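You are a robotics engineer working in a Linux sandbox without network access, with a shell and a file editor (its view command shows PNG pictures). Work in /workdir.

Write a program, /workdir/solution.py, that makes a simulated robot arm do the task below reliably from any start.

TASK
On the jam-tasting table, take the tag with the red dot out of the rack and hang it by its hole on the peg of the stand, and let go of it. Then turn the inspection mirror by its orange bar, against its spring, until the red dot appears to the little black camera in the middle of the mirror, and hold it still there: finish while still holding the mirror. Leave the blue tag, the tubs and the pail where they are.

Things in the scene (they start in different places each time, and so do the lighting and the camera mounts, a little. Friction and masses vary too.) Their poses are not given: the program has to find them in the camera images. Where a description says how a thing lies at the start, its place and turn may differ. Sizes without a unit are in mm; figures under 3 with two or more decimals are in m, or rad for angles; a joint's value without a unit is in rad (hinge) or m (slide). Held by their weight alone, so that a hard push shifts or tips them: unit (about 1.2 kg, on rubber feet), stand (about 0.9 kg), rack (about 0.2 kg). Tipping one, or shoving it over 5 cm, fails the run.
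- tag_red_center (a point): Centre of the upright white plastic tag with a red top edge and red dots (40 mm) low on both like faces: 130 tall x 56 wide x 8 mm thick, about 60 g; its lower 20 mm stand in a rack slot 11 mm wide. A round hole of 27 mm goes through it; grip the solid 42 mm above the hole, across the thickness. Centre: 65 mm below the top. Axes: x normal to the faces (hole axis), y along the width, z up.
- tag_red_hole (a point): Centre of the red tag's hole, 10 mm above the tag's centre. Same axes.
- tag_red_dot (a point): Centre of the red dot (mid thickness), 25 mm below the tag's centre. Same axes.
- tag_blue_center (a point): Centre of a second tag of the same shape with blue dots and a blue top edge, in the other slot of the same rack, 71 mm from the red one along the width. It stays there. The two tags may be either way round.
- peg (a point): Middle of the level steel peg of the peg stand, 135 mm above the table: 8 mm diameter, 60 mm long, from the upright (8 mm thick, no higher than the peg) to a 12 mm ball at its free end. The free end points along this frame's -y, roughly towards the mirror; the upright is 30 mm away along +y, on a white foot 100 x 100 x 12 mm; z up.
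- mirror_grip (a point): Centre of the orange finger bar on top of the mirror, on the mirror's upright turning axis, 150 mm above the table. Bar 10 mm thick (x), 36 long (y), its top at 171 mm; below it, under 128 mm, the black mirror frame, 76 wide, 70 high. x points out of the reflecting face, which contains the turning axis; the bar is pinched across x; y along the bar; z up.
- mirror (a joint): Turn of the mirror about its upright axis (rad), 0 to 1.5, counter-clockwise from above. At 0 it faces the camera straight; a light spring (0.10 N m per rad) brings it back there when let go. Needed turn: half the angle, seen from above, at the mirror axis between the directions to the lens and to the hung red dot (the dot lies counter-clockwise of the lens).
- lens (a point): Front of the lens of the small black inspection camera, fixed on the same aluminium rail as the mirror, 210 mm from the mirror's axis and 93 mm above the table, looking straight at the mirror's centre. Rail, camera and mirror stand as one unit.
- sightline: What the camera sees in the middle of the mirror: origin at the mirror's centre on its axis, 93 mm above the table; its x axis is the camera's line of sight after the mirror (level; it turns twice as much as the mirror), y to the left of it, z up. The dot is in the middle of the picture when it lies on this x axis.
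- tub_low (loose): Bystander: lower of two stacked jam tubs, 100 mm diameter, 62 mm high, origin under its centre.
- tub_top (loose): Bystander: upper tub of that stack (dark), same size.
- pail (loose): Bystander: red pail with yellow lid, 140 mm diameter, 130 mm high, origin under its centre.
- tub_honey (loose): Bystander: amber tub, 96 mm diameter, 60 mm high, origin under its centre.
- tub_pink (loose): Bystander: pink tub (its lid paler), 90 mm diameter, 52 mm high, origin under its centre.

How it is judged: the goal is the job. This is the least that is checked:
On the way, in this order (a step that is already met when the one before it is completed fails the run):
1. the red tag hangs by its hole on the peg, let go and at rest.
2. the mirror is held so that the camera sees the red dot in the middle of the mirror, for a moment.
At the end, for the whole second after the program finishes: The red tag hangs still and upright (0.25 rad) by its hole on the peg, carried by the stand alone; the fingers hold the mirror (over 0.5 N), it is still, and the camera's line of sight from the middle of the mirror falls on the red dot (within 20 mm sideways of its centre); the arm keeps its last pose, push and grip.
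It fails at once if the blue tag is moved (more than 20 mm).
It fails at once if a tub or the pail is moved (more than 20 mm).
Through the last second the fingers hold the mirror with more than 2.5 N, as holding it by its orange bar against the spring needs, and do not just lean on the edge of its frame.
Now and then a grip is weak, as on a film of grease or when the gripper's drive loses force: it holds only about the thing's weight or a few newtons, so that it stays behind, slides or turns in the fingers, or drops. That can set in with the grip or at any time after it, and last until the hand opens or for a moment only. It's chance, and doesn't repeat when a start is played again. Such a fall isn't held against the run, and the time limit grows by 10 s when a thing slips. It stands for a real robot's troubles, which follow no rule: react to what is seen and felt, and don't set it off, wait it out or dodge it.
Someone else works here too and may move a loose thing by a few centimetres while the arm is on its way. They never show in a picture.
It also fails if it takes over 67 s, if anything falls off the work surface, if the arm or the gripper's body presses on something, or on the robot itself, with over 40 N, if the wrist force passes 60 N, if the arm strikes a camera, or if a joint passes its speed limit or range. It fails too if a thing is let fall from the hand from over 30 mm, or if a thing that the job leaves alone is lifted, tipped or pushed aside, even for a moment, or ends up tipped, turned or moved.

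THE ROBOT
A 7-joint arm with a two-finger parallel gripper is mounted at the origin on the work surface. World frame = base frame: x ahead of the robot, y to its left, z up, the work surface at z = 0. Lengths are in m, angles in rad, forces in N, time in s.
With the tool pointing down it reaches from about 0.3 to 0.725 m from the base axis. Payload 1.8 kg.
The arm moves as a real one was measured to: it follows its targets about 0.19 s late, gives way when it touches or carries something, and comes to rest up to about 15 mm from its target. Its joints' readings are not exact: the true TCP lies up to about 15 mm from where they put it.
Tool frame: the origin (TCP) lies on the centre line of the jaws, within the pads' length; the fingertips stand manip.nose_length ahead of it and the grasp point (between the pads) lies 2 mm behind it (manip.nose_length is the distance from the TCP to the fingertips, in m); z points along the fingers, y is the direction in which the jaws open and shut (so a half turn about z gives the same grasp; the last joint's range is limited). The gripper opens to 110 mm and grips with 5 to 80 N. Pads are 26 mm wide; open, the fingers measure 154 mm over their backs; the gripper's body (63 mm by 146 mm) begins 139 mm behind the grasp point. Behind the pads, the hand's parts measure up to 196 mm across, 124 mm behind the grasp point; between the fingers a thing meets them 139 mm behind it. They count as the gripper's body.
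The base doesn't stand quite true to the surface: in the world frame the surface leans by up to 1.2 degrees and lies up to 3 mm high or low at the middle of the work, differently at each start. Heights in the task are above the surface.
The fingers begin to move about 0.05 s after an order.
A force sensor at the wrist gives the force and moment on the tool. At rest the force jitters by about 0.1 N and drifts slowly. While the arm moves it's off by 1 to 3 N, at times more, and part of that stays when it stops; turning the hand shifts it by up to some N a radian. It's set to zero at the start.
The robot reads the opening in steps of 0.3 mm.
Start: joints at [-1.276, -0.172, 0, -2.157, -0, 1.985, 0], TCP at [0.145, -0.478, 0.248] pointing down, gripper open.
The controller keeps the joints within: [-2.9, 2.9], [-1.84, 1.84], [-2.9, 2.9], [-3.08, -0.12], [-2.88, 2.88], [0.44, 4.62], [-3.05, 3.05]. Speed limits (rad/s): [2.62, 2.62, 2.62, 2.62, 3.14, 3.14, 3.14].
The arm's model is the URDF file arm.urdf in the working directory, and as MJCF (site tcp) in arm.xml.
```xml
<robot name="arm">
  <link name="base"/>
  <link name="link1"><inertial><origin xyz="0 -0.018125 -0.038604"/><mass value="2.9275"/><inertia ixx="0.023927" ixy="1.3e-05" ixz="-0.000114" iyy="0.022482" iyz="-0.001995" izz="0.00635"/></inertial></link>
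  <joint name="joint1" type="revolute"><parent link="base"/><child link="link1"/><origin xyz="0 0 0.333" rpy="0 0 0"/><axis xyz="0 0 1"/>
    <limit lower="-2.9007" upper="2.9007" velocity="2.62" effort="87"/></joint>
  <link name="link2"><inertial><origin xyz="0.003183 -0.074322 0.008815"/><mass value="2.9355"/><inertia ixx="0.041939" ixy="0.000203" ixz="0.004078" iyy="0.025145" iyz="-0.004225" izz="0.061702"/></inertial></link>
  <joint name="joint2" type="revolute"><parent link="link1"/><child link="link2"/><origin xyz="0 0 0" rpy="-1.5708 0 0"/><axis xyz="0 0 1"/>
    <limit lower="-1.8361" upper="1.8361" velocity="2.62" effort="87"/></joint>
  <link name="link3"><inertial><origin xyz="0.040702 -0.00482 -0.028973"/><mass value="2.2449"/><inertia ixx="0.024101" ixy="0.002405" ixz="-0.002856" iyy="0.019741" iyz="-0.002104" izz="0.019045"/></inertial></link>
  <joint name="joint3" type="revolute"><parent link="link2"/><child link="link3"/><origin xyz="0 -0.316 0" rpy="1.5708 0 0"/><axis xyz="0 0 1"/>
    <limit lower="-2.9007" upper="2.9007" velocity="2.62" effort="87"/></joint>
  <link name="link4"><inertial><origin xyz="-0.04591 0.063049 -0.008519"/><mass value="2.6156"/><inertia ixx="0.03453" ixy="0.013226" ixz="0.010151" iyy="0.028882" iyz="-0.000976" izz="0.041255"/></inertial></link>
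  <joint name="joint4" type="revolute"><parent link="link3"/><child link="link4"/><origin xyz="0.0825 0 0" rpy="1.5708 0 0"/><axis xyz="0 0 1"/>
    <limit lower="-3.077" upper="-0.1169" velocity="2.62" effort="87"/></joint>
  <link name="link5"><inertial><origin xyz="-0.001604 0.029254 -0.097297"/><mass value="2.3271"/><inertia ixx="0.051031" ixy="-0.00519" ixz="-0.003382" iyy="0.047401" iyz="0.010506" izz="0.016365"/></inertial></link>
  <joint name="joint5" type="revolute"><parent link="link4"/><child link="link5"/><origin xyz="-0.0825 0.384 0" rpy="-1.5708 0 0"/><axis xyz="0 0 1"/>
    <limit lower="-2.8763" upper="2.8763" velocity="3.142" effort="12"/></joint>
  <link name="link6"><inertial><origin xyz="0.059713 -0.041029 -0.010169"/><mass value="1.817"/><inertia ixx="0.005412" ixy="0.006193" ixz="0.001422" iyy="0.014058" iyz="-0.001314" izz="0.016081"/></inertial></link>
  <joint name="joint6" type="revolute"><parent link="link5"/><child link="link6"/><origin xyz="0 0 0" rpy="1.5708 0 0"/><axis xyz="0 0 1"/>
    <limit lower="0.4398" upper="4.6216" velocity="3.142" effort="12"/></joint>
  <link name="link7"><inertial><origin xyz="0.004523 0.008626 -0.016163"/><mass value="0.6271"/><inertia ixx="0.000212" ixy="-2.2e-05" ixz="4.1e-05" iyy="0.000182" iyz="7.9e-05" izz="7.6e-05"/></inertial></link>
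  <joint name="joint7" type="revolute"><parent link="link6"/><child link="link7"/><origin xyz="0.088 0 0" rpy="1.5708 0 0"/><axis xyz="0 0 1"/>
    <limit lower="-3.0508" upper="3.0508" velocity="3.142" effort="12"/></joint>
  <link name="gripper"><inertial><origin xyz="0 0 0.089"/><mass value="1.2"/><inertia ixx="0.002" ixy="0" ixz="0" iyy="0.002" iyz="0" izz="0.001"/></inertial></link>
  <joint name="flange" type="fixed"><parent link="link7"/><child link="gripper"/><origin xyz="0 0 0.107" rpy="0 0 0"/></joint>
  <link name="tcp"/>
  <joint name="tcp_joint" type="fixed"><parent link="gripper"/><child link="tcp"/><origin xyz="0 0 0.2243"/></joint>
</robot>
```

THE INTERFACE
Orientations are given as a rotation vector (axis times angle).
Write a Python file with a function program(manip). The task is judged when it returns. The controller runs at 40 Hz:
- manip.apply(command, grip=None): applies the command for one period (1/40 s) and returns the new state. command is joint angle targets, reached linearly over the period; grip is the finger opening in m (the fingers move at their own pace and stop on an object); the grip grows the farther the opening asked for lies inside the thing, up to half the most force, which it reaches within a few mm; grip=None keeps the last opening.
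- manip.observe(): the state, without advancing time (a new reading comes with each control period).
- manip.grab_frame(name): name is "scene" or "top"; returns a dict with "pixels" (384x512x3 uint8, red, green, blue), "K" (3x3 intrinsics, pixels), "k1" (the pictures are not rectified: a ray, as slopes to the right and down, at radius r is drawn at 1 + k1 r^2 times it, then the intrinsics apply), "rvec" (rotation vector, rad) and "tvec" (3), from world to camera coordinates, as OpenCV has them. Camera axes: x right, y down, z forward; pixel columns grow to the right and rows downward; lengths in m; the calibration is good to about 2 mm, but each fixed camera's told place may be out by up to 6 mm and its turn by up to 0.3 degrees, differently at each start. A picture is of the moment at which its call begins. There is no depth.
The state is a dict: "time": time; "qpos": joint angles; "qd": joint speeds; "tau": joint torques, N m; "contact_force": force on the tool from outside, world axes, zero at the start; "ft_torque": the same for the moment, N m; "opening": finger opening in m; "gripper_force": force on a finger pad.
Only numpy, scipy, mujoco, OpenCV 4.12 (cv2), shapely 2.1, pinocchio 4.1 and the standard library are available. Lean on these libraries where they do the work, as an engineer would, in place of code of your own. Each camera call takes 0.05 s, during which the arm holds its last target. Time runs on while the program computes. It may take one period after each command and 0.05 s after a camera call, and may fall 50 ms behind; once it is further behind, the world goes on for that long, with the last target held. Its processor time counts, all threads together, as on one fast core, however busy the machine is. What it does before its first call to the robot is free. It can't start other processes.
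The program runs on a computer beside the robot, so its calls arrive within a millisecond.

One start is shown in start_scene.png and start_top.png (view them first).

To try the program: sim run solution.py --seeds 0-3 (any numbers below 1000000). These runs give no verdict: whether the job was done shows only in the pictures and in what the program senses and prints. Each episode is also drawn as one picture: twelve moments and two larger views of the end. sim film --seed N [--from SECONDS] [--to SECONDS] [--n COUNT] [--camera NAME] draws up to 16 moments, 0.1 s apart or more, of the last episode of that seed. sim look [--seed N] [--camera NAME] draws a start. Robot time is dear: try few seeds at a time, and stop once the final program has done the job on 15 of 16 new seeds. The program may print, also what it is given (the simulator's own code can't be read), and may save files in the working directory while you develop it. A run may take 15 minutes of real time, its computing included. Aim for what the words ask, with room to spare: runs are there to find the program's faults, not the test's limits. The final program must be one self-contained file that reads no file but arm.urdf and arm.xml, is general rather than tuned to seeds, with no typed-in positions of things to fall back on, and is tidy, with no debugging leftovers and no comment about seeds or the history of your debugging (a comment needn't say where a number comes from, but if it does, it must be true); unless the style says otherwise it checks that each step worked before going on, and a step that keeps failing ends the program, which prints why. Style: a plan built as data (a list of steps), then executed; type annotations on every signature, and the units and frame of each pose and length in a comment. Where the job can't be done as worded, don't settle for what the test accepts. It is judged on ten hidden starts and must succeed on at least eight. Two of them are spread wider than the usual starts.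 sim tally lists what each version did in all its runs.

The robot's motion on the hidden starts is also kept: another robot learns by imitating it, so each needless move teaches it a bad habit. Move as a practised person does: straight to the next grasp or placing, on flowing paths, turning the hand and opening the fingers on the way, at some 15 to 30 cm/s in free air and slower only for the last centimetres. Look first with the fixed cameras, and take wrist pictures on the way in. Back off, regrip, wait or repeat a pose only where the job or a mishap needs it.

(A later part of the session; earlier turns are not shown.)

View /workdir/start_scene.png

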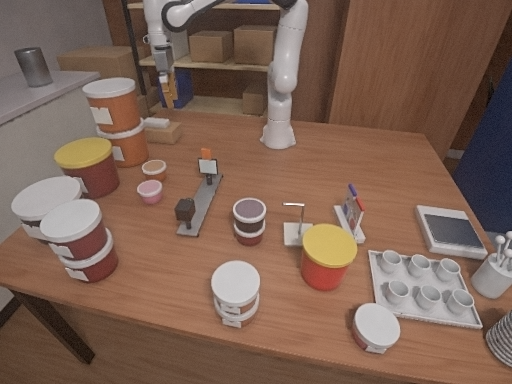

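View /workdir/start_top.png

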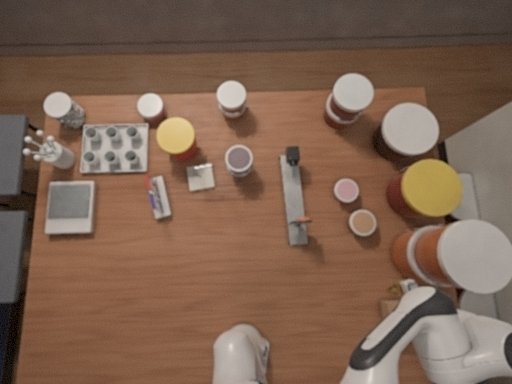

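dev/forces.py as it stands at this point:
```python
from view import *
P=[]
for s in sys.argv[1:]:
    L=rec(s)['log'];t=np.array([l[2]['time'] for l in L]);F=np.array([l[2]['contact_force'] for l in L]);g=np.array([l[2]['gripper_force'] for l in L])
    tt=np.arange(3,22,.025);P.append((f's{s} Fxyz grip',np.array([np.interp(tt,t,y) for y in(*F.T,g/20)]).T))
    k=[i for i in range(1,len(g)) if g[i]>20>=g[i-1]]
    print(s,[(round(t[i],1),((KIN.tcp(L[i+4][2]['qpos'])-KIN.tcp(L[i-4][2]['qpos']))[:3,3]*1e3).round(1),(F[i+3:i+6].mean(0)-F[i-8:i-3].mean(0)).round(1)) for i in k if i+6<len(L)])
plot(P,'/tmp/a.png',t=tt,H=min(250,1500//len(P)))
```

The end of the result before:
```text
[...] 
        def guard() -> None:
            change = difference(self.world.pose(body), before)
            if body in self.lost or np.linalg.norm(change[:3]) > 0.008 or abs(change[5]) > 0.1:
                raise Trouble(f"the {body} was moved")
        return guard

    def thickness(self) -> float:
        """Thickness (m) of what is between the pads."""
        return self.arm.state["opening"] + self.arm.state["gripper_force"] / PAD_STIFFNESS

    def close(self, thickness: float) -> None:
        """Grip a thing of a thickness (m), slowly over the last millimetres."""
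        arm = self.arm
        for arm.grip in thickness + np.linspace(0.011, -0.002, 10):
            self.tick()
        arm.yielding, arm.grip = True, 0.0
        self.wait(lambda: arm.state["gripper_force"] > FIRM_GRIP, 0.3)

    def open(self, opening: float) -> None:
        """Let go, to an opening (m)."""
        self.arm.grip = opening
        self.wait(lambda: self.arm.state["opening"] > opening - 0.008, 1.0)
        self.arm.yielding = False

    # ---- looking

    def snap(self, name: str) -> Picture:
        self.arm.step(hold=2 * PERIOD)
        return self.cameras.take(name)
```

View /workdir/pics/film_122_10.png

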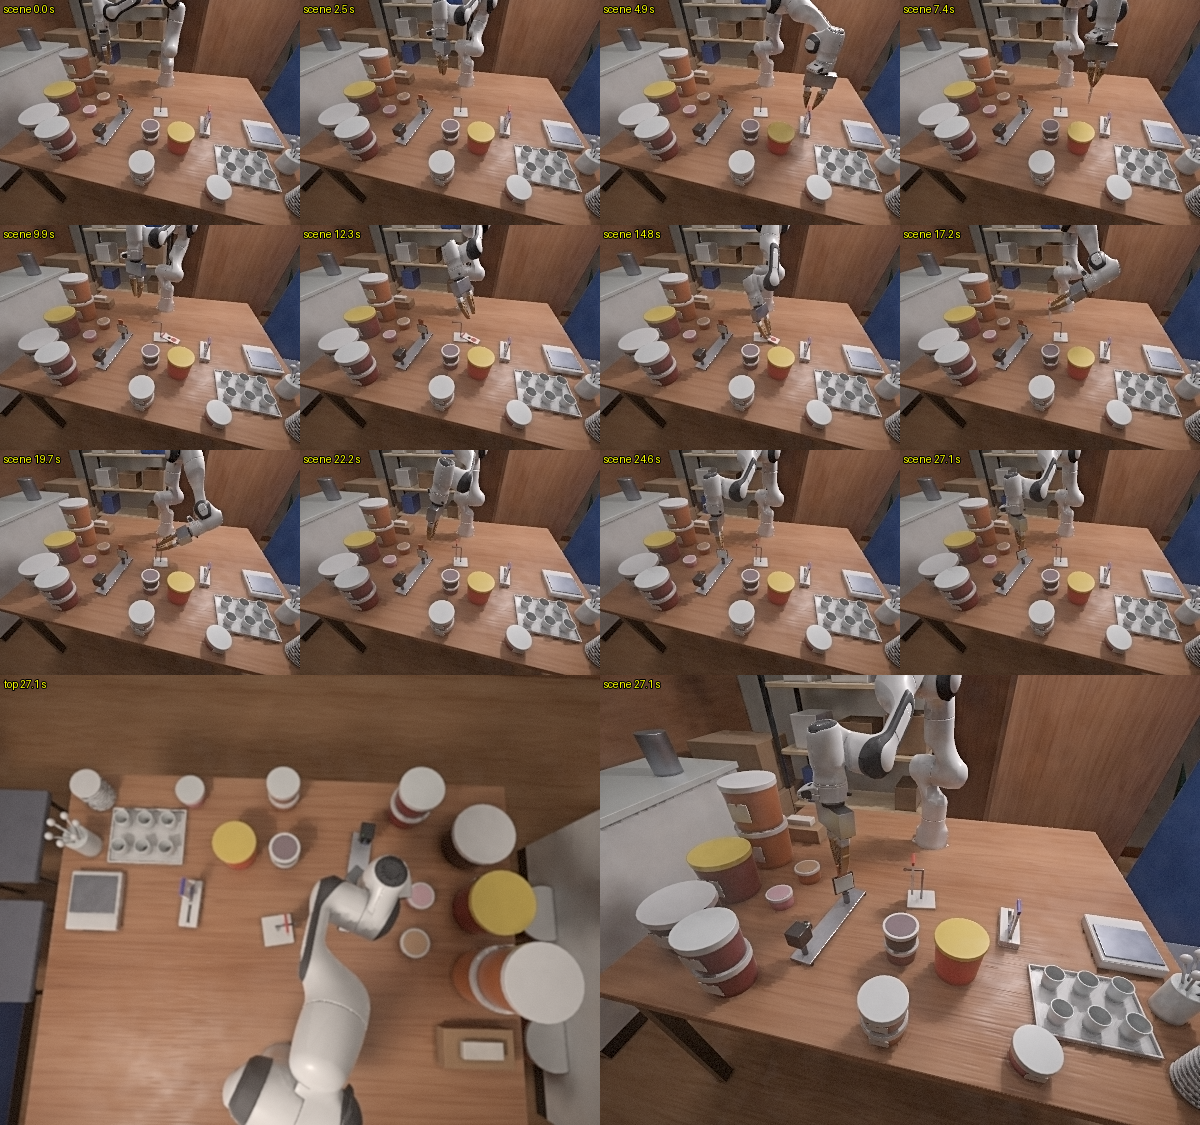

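```bash
cd /workdir; sim run solution.py --seeds 300-307
```

```text
seed 300: ran (18.07 s)
  peaks (forces smoothed over 0.04 s; joint_speed as a share of its limit): {'wrist_N': 6.65, 'joint_speed': 0.33}; upsets: ['stand was moved 15 mm at 8.3 s']
  printed:
    8.5 s, lower the tag: the stand was moved
    Done at 16.8 s: the tag hangs and the mirror is held on its dot
seed 301: ran (16.32 s)
  peaks (forces smoothed over 0.04 s; joint_speed as a share of its limit): {'wrist_N': 3.75, 'joint_speed': 0.32}; upsets: ['stand was moved 23 mm at 3.3 s']
  printed:
    Done at 15.0 s: the tag hangs and the mirror is held on its dot
seed 302: ran (17.2 s)
  peaks (forces smoothed over 0.04 s; joint_speed as a share of its limit): {'wrist_N': 2.39, 'joint_speed': 0.32}; upsets: ['stand was moved 35 mm at 3.6 s']
  printed:
    Done at 15.9 s: the tag hangs and the mirror is held on its dot
seed 303: ran (16.9 s)
  peaks (forces smoothed over 0.04 s; joint_speed as a share of its limit): {'wrist_N': 3.52, 'joint_speed': 0.47}
  printed:
    Done at 15.6 s: the tag hangs and the mirror is held on its dot
seed 304: ran (16.95 s)
  peaks (forces smoothed over 0.04 s; joint_speed as a share of its limit): {'wrist_N': 6.28, 'joint_speed': 0.34}
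  printed:
    Done at 15.7 s: the tag hangs and the mirror is held on its dot
seed 305: ran (18.02 s)
  peaks (forces smoothed over 0.04 s; joint_speed as a share of its limit): {'wrist_N': 2.65, 'joint_speed': 0.32}; upsets: ['stand was moved 32 mm at 3.4 s']
  printed:
    Done at 16.7 s: the tag hangs and the mirror is held on its dot
seed 306: ran (16.62 s)
  peaks (forces smoothed over 0.04 s; joint_speed as a share of its limit): {'wrist_N': 3.17, 'joint_speed': 0.32}; upsets: ['stand was moved 31 mm at 2.9 s']
  printed:
    Done at 15.3 s: the tag hangs and the mirror is held on its dot
seed 307: ran (17.27 s)
  peaks (forces smoothed over 0.04 s; joint_speed as a share of its limit): {'wrist_N': 7.42, 'joint_speed': 0.32}
  printed:
    Done at 16.0 s: the tag hangs and the mirror is held on its dot
seed 300 drawn, picture: /workdir/pics/film_130_300.png
seed 301 drawn, picture: /workdir/pics/film_130_301.png
seed 302 drawn, picture: /workdir/pics/film_130_302.png
seed 303 drawn, picture: /workdir/pics/film_130_303.png
seed 304 drawn, picture: /workdir/pics/film_130_304.png
seed 305 drawn, picture: /workdir/pics/film_130_305.png
seed 306 drawn, picture: /workdir/pics/film_130_306.png
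seed 307 drawn, picture: /workdir/pics/film_130_307.png
8 run
```

```bash
cd /workdir; sim run solution.py --seeds 308-315 | grep -v drawn; sim tally | tail -4; python - <<'E'
import cv2,glob,numpy as np
T=[]
for s in range(300,316):
    im=cv2.imread(sorted(glob.glob(f'pics/film_*_{s}.png'))[-1])[675:,600:][110:330,130:480]
    im=cv2.resize(im,None,fx=1.4,fy=1.4,interpolation=cv2.INTER_CUBIC);cv2.putText(im,str(s),(4,18),0,.6,(0,255,255),2);T.append(im)
cv2.imwrite('/tmp/a.png',np.vstack([np.hstack(T[i:i+4]) for i in range(0,16,4)]))
E
```

View /tmp/a.png

```text
seed 308: ran (17.2 s)
  peaks (forces smoothed over 0.04 s; joint_speed as a share of its limit): {'wrist_N': 7.28, 'joint_speed': 0.33}; upsets: ['stand was moved 21 mm at 2.9 s']
  printed:
    Done at 15.9 s: the tag hangs and the mirror is held on its dot
seed 309: ran (17.1 s)
  peaks (forces smoothed over 0.04 s; joint_speed as a share of its limit): {'wrist_N': 7.86, 'joint_speed': 0.36}
  printed:
    Done at 15.8 s: the tag hangs and the mirror is held on its dot
seed 310: ran (17.8 s)
  peaks (forces smoothed over 0.04 s; joint_speed as a share of its limit): {'wrist_N': 2.32, 'joint_speed': 0.42}
  printed:
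    Done at 16.5 s: the tag hangs and the mirror is held on its dot
seed 311: ran (17.87 s)
  peaks (forces smoothed over 0.04 s; joint_speed as a share of its limit): {'wrist_N': 7.75, 'joint_speed': 0.43}
  printed:
    Done at 16.6 s: the tag hangs and the mirror is held on its dot
seed 312: ran (17.27 s)
  peaks (forces smoothed over 0.04 s; joint_speed as a share of its limit): {'wrist_N': 3.14, 'joint_speed': 0.41}; upsets: ['stand was moved 31 mm at 4.7 s']
  printed:
    Done at 16.0 s: the tag hangs and the mirror is held on its dot
seed 313: ran (17.3 s)
  peaks (forces smoothed over 0.04 s; joint_speed as a share of its limit): {'wrist_N': 5.3, 'joint_speed': 0.33}; upsets: ['stand was moved 16 mm at 2.8 s']
  printed:
    Done at 16.0 s: the tag hangs and the mirror is held on its dot
seed 314: ran (17.12 s)
  peaks (forces smoothed over 0.04 s; joint_speed as a share of its limit): {'wrist_N': 2.02, 'joint_speed': 0.33}; upsets: ['stand was moved 18 mm at 2.9 s']
  printed:
    Done at 15.8 s: the tag hangs and the mirror is held on its dot
seed 315: ran (16.6 s)
  peaks (forces smoothed over 0.04 s; joint_speed as a share of its limit): {'wrist_N': 5.24, 'joint_speed': 0.36}
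  printed:
    Done at 15.3 s: the tag hangs and the mirror is held on its dot
8 run
version 18, dev/trial.py: 4 runs, on seeds 100-103; peak wrist force 6 N, highest fall 0 mm, largest shift of a thing to be left alone 6 mm
version 19, dev/trial.py: 3 runs, on seeds 8-9,103; peak wrist force 5 N, highest fall 0 mm, largest shift of a thing to be left alone 1 mm
version 20, dev/trial.py: 2 runs, on seeds 5,10; peak wrist force 6 N, highest fall 111 mm, largest shift of a thing to be left alone 1 mm
version 21, solution.py as it stands: 16 runs, on seeds 300-315; peak wrist force 8 N, highest fall 0 mm, largest shift of a thing to be left alone 4 mm
```

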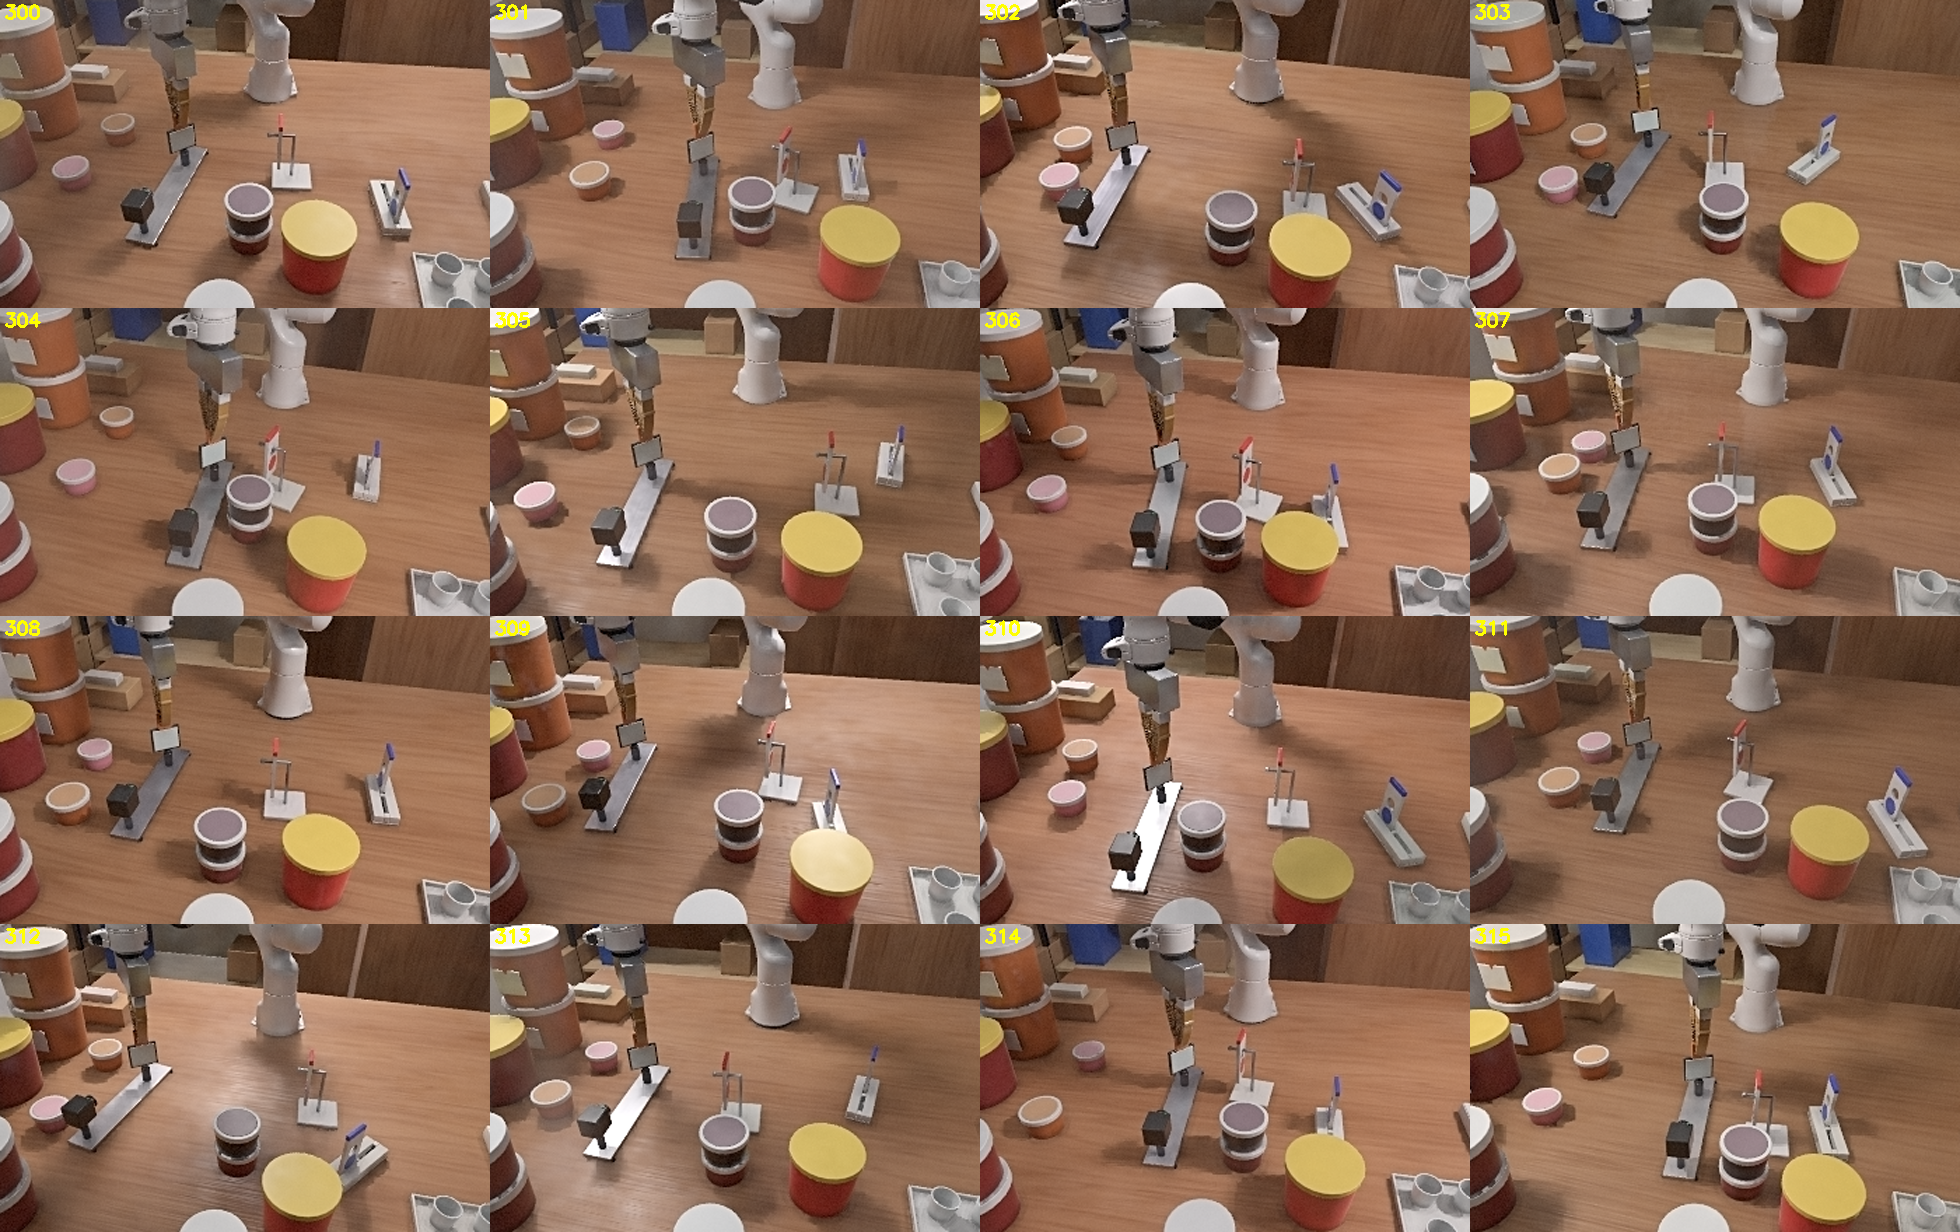

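```bash
cd /workdir; grep -niE 'debug|seed|pickle|todo|/workdir|print\(' solution.py; wc -l solution.py; sed -n '/^PLAN/,/^]/p' solution.py; sim tally | tail -1
```

```text
1911:            print(f"Giving up: {end}")
1914:            print(f"{job.arm.now:.1f} s, {step.name}: {trouble}")
1922:                print(f"Giving up: {last}")
1924:    print(f"Done at {job.arm.now:.1f} s: the tag hangs and the mirror is held on its dot")
1924 solution.py
PLAN = [
    Step("survey the table", Job.survey, Job.all_found, Job.look_again, tries=2),
    Step("reach the tag", Job.reach_tag, Job.hand_arrived, Job.back_off_tag),
    Step("grip the tag", Job.grip_tag, Job.tag_is_gripped, Job.regrip_tag),
    Step("lift the tag", Job.lift_tag, Job.tag_is_gripped, Job.regrip_tag),
    Step("lay a fallen tag in the open", Job.lay_tag_down, Job.tag_is_laid, Job.recover_tag,
         needed=lambda job: not job.hangable, then="reach the tag"),
    Step("measure a slipped tag", Job.show_tag, Job.grasp_is_known, Job.carry_again,
         needed=lambda job: not job.grasp_known),
    Step("carry the tag to the peg", Job.carry_tag, Job.tag_is_held, Job.carry_again),
    Step("lower the tag", Job.lower_tag, Job.hand_arrived, Job.back_off_peg),
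    Step("thread the tag", Job.thread_tag, Job.hand_arrived, Job.back_off_peg),
    Step("let go of the tag", Job.let_go_of_tag, Job.tag_is_hung, Job.recover_tag),
    Step("reach the bar", Job.reach_bar, Job.hand_arrived, Job.recover_bar),
    Step("grip the bar", Job.grip_bar, Job.bar_is_gripped, Job.recover_bar),
    Step("let the tag settle", Job.let_tag_settle, Job.tag_is_still, Job.recover_bar, tries=2),
    Step("turn the mirror", Job.turn_mirror, Job.dot_is_centred, Job.recover_bar),
]
version 21, solution.py as it stands: 16 runs, on seeds 300-315; peak wrist force 8 N, highest fall 0 mm, largest shift of a thing to be left alone 4 mm
```

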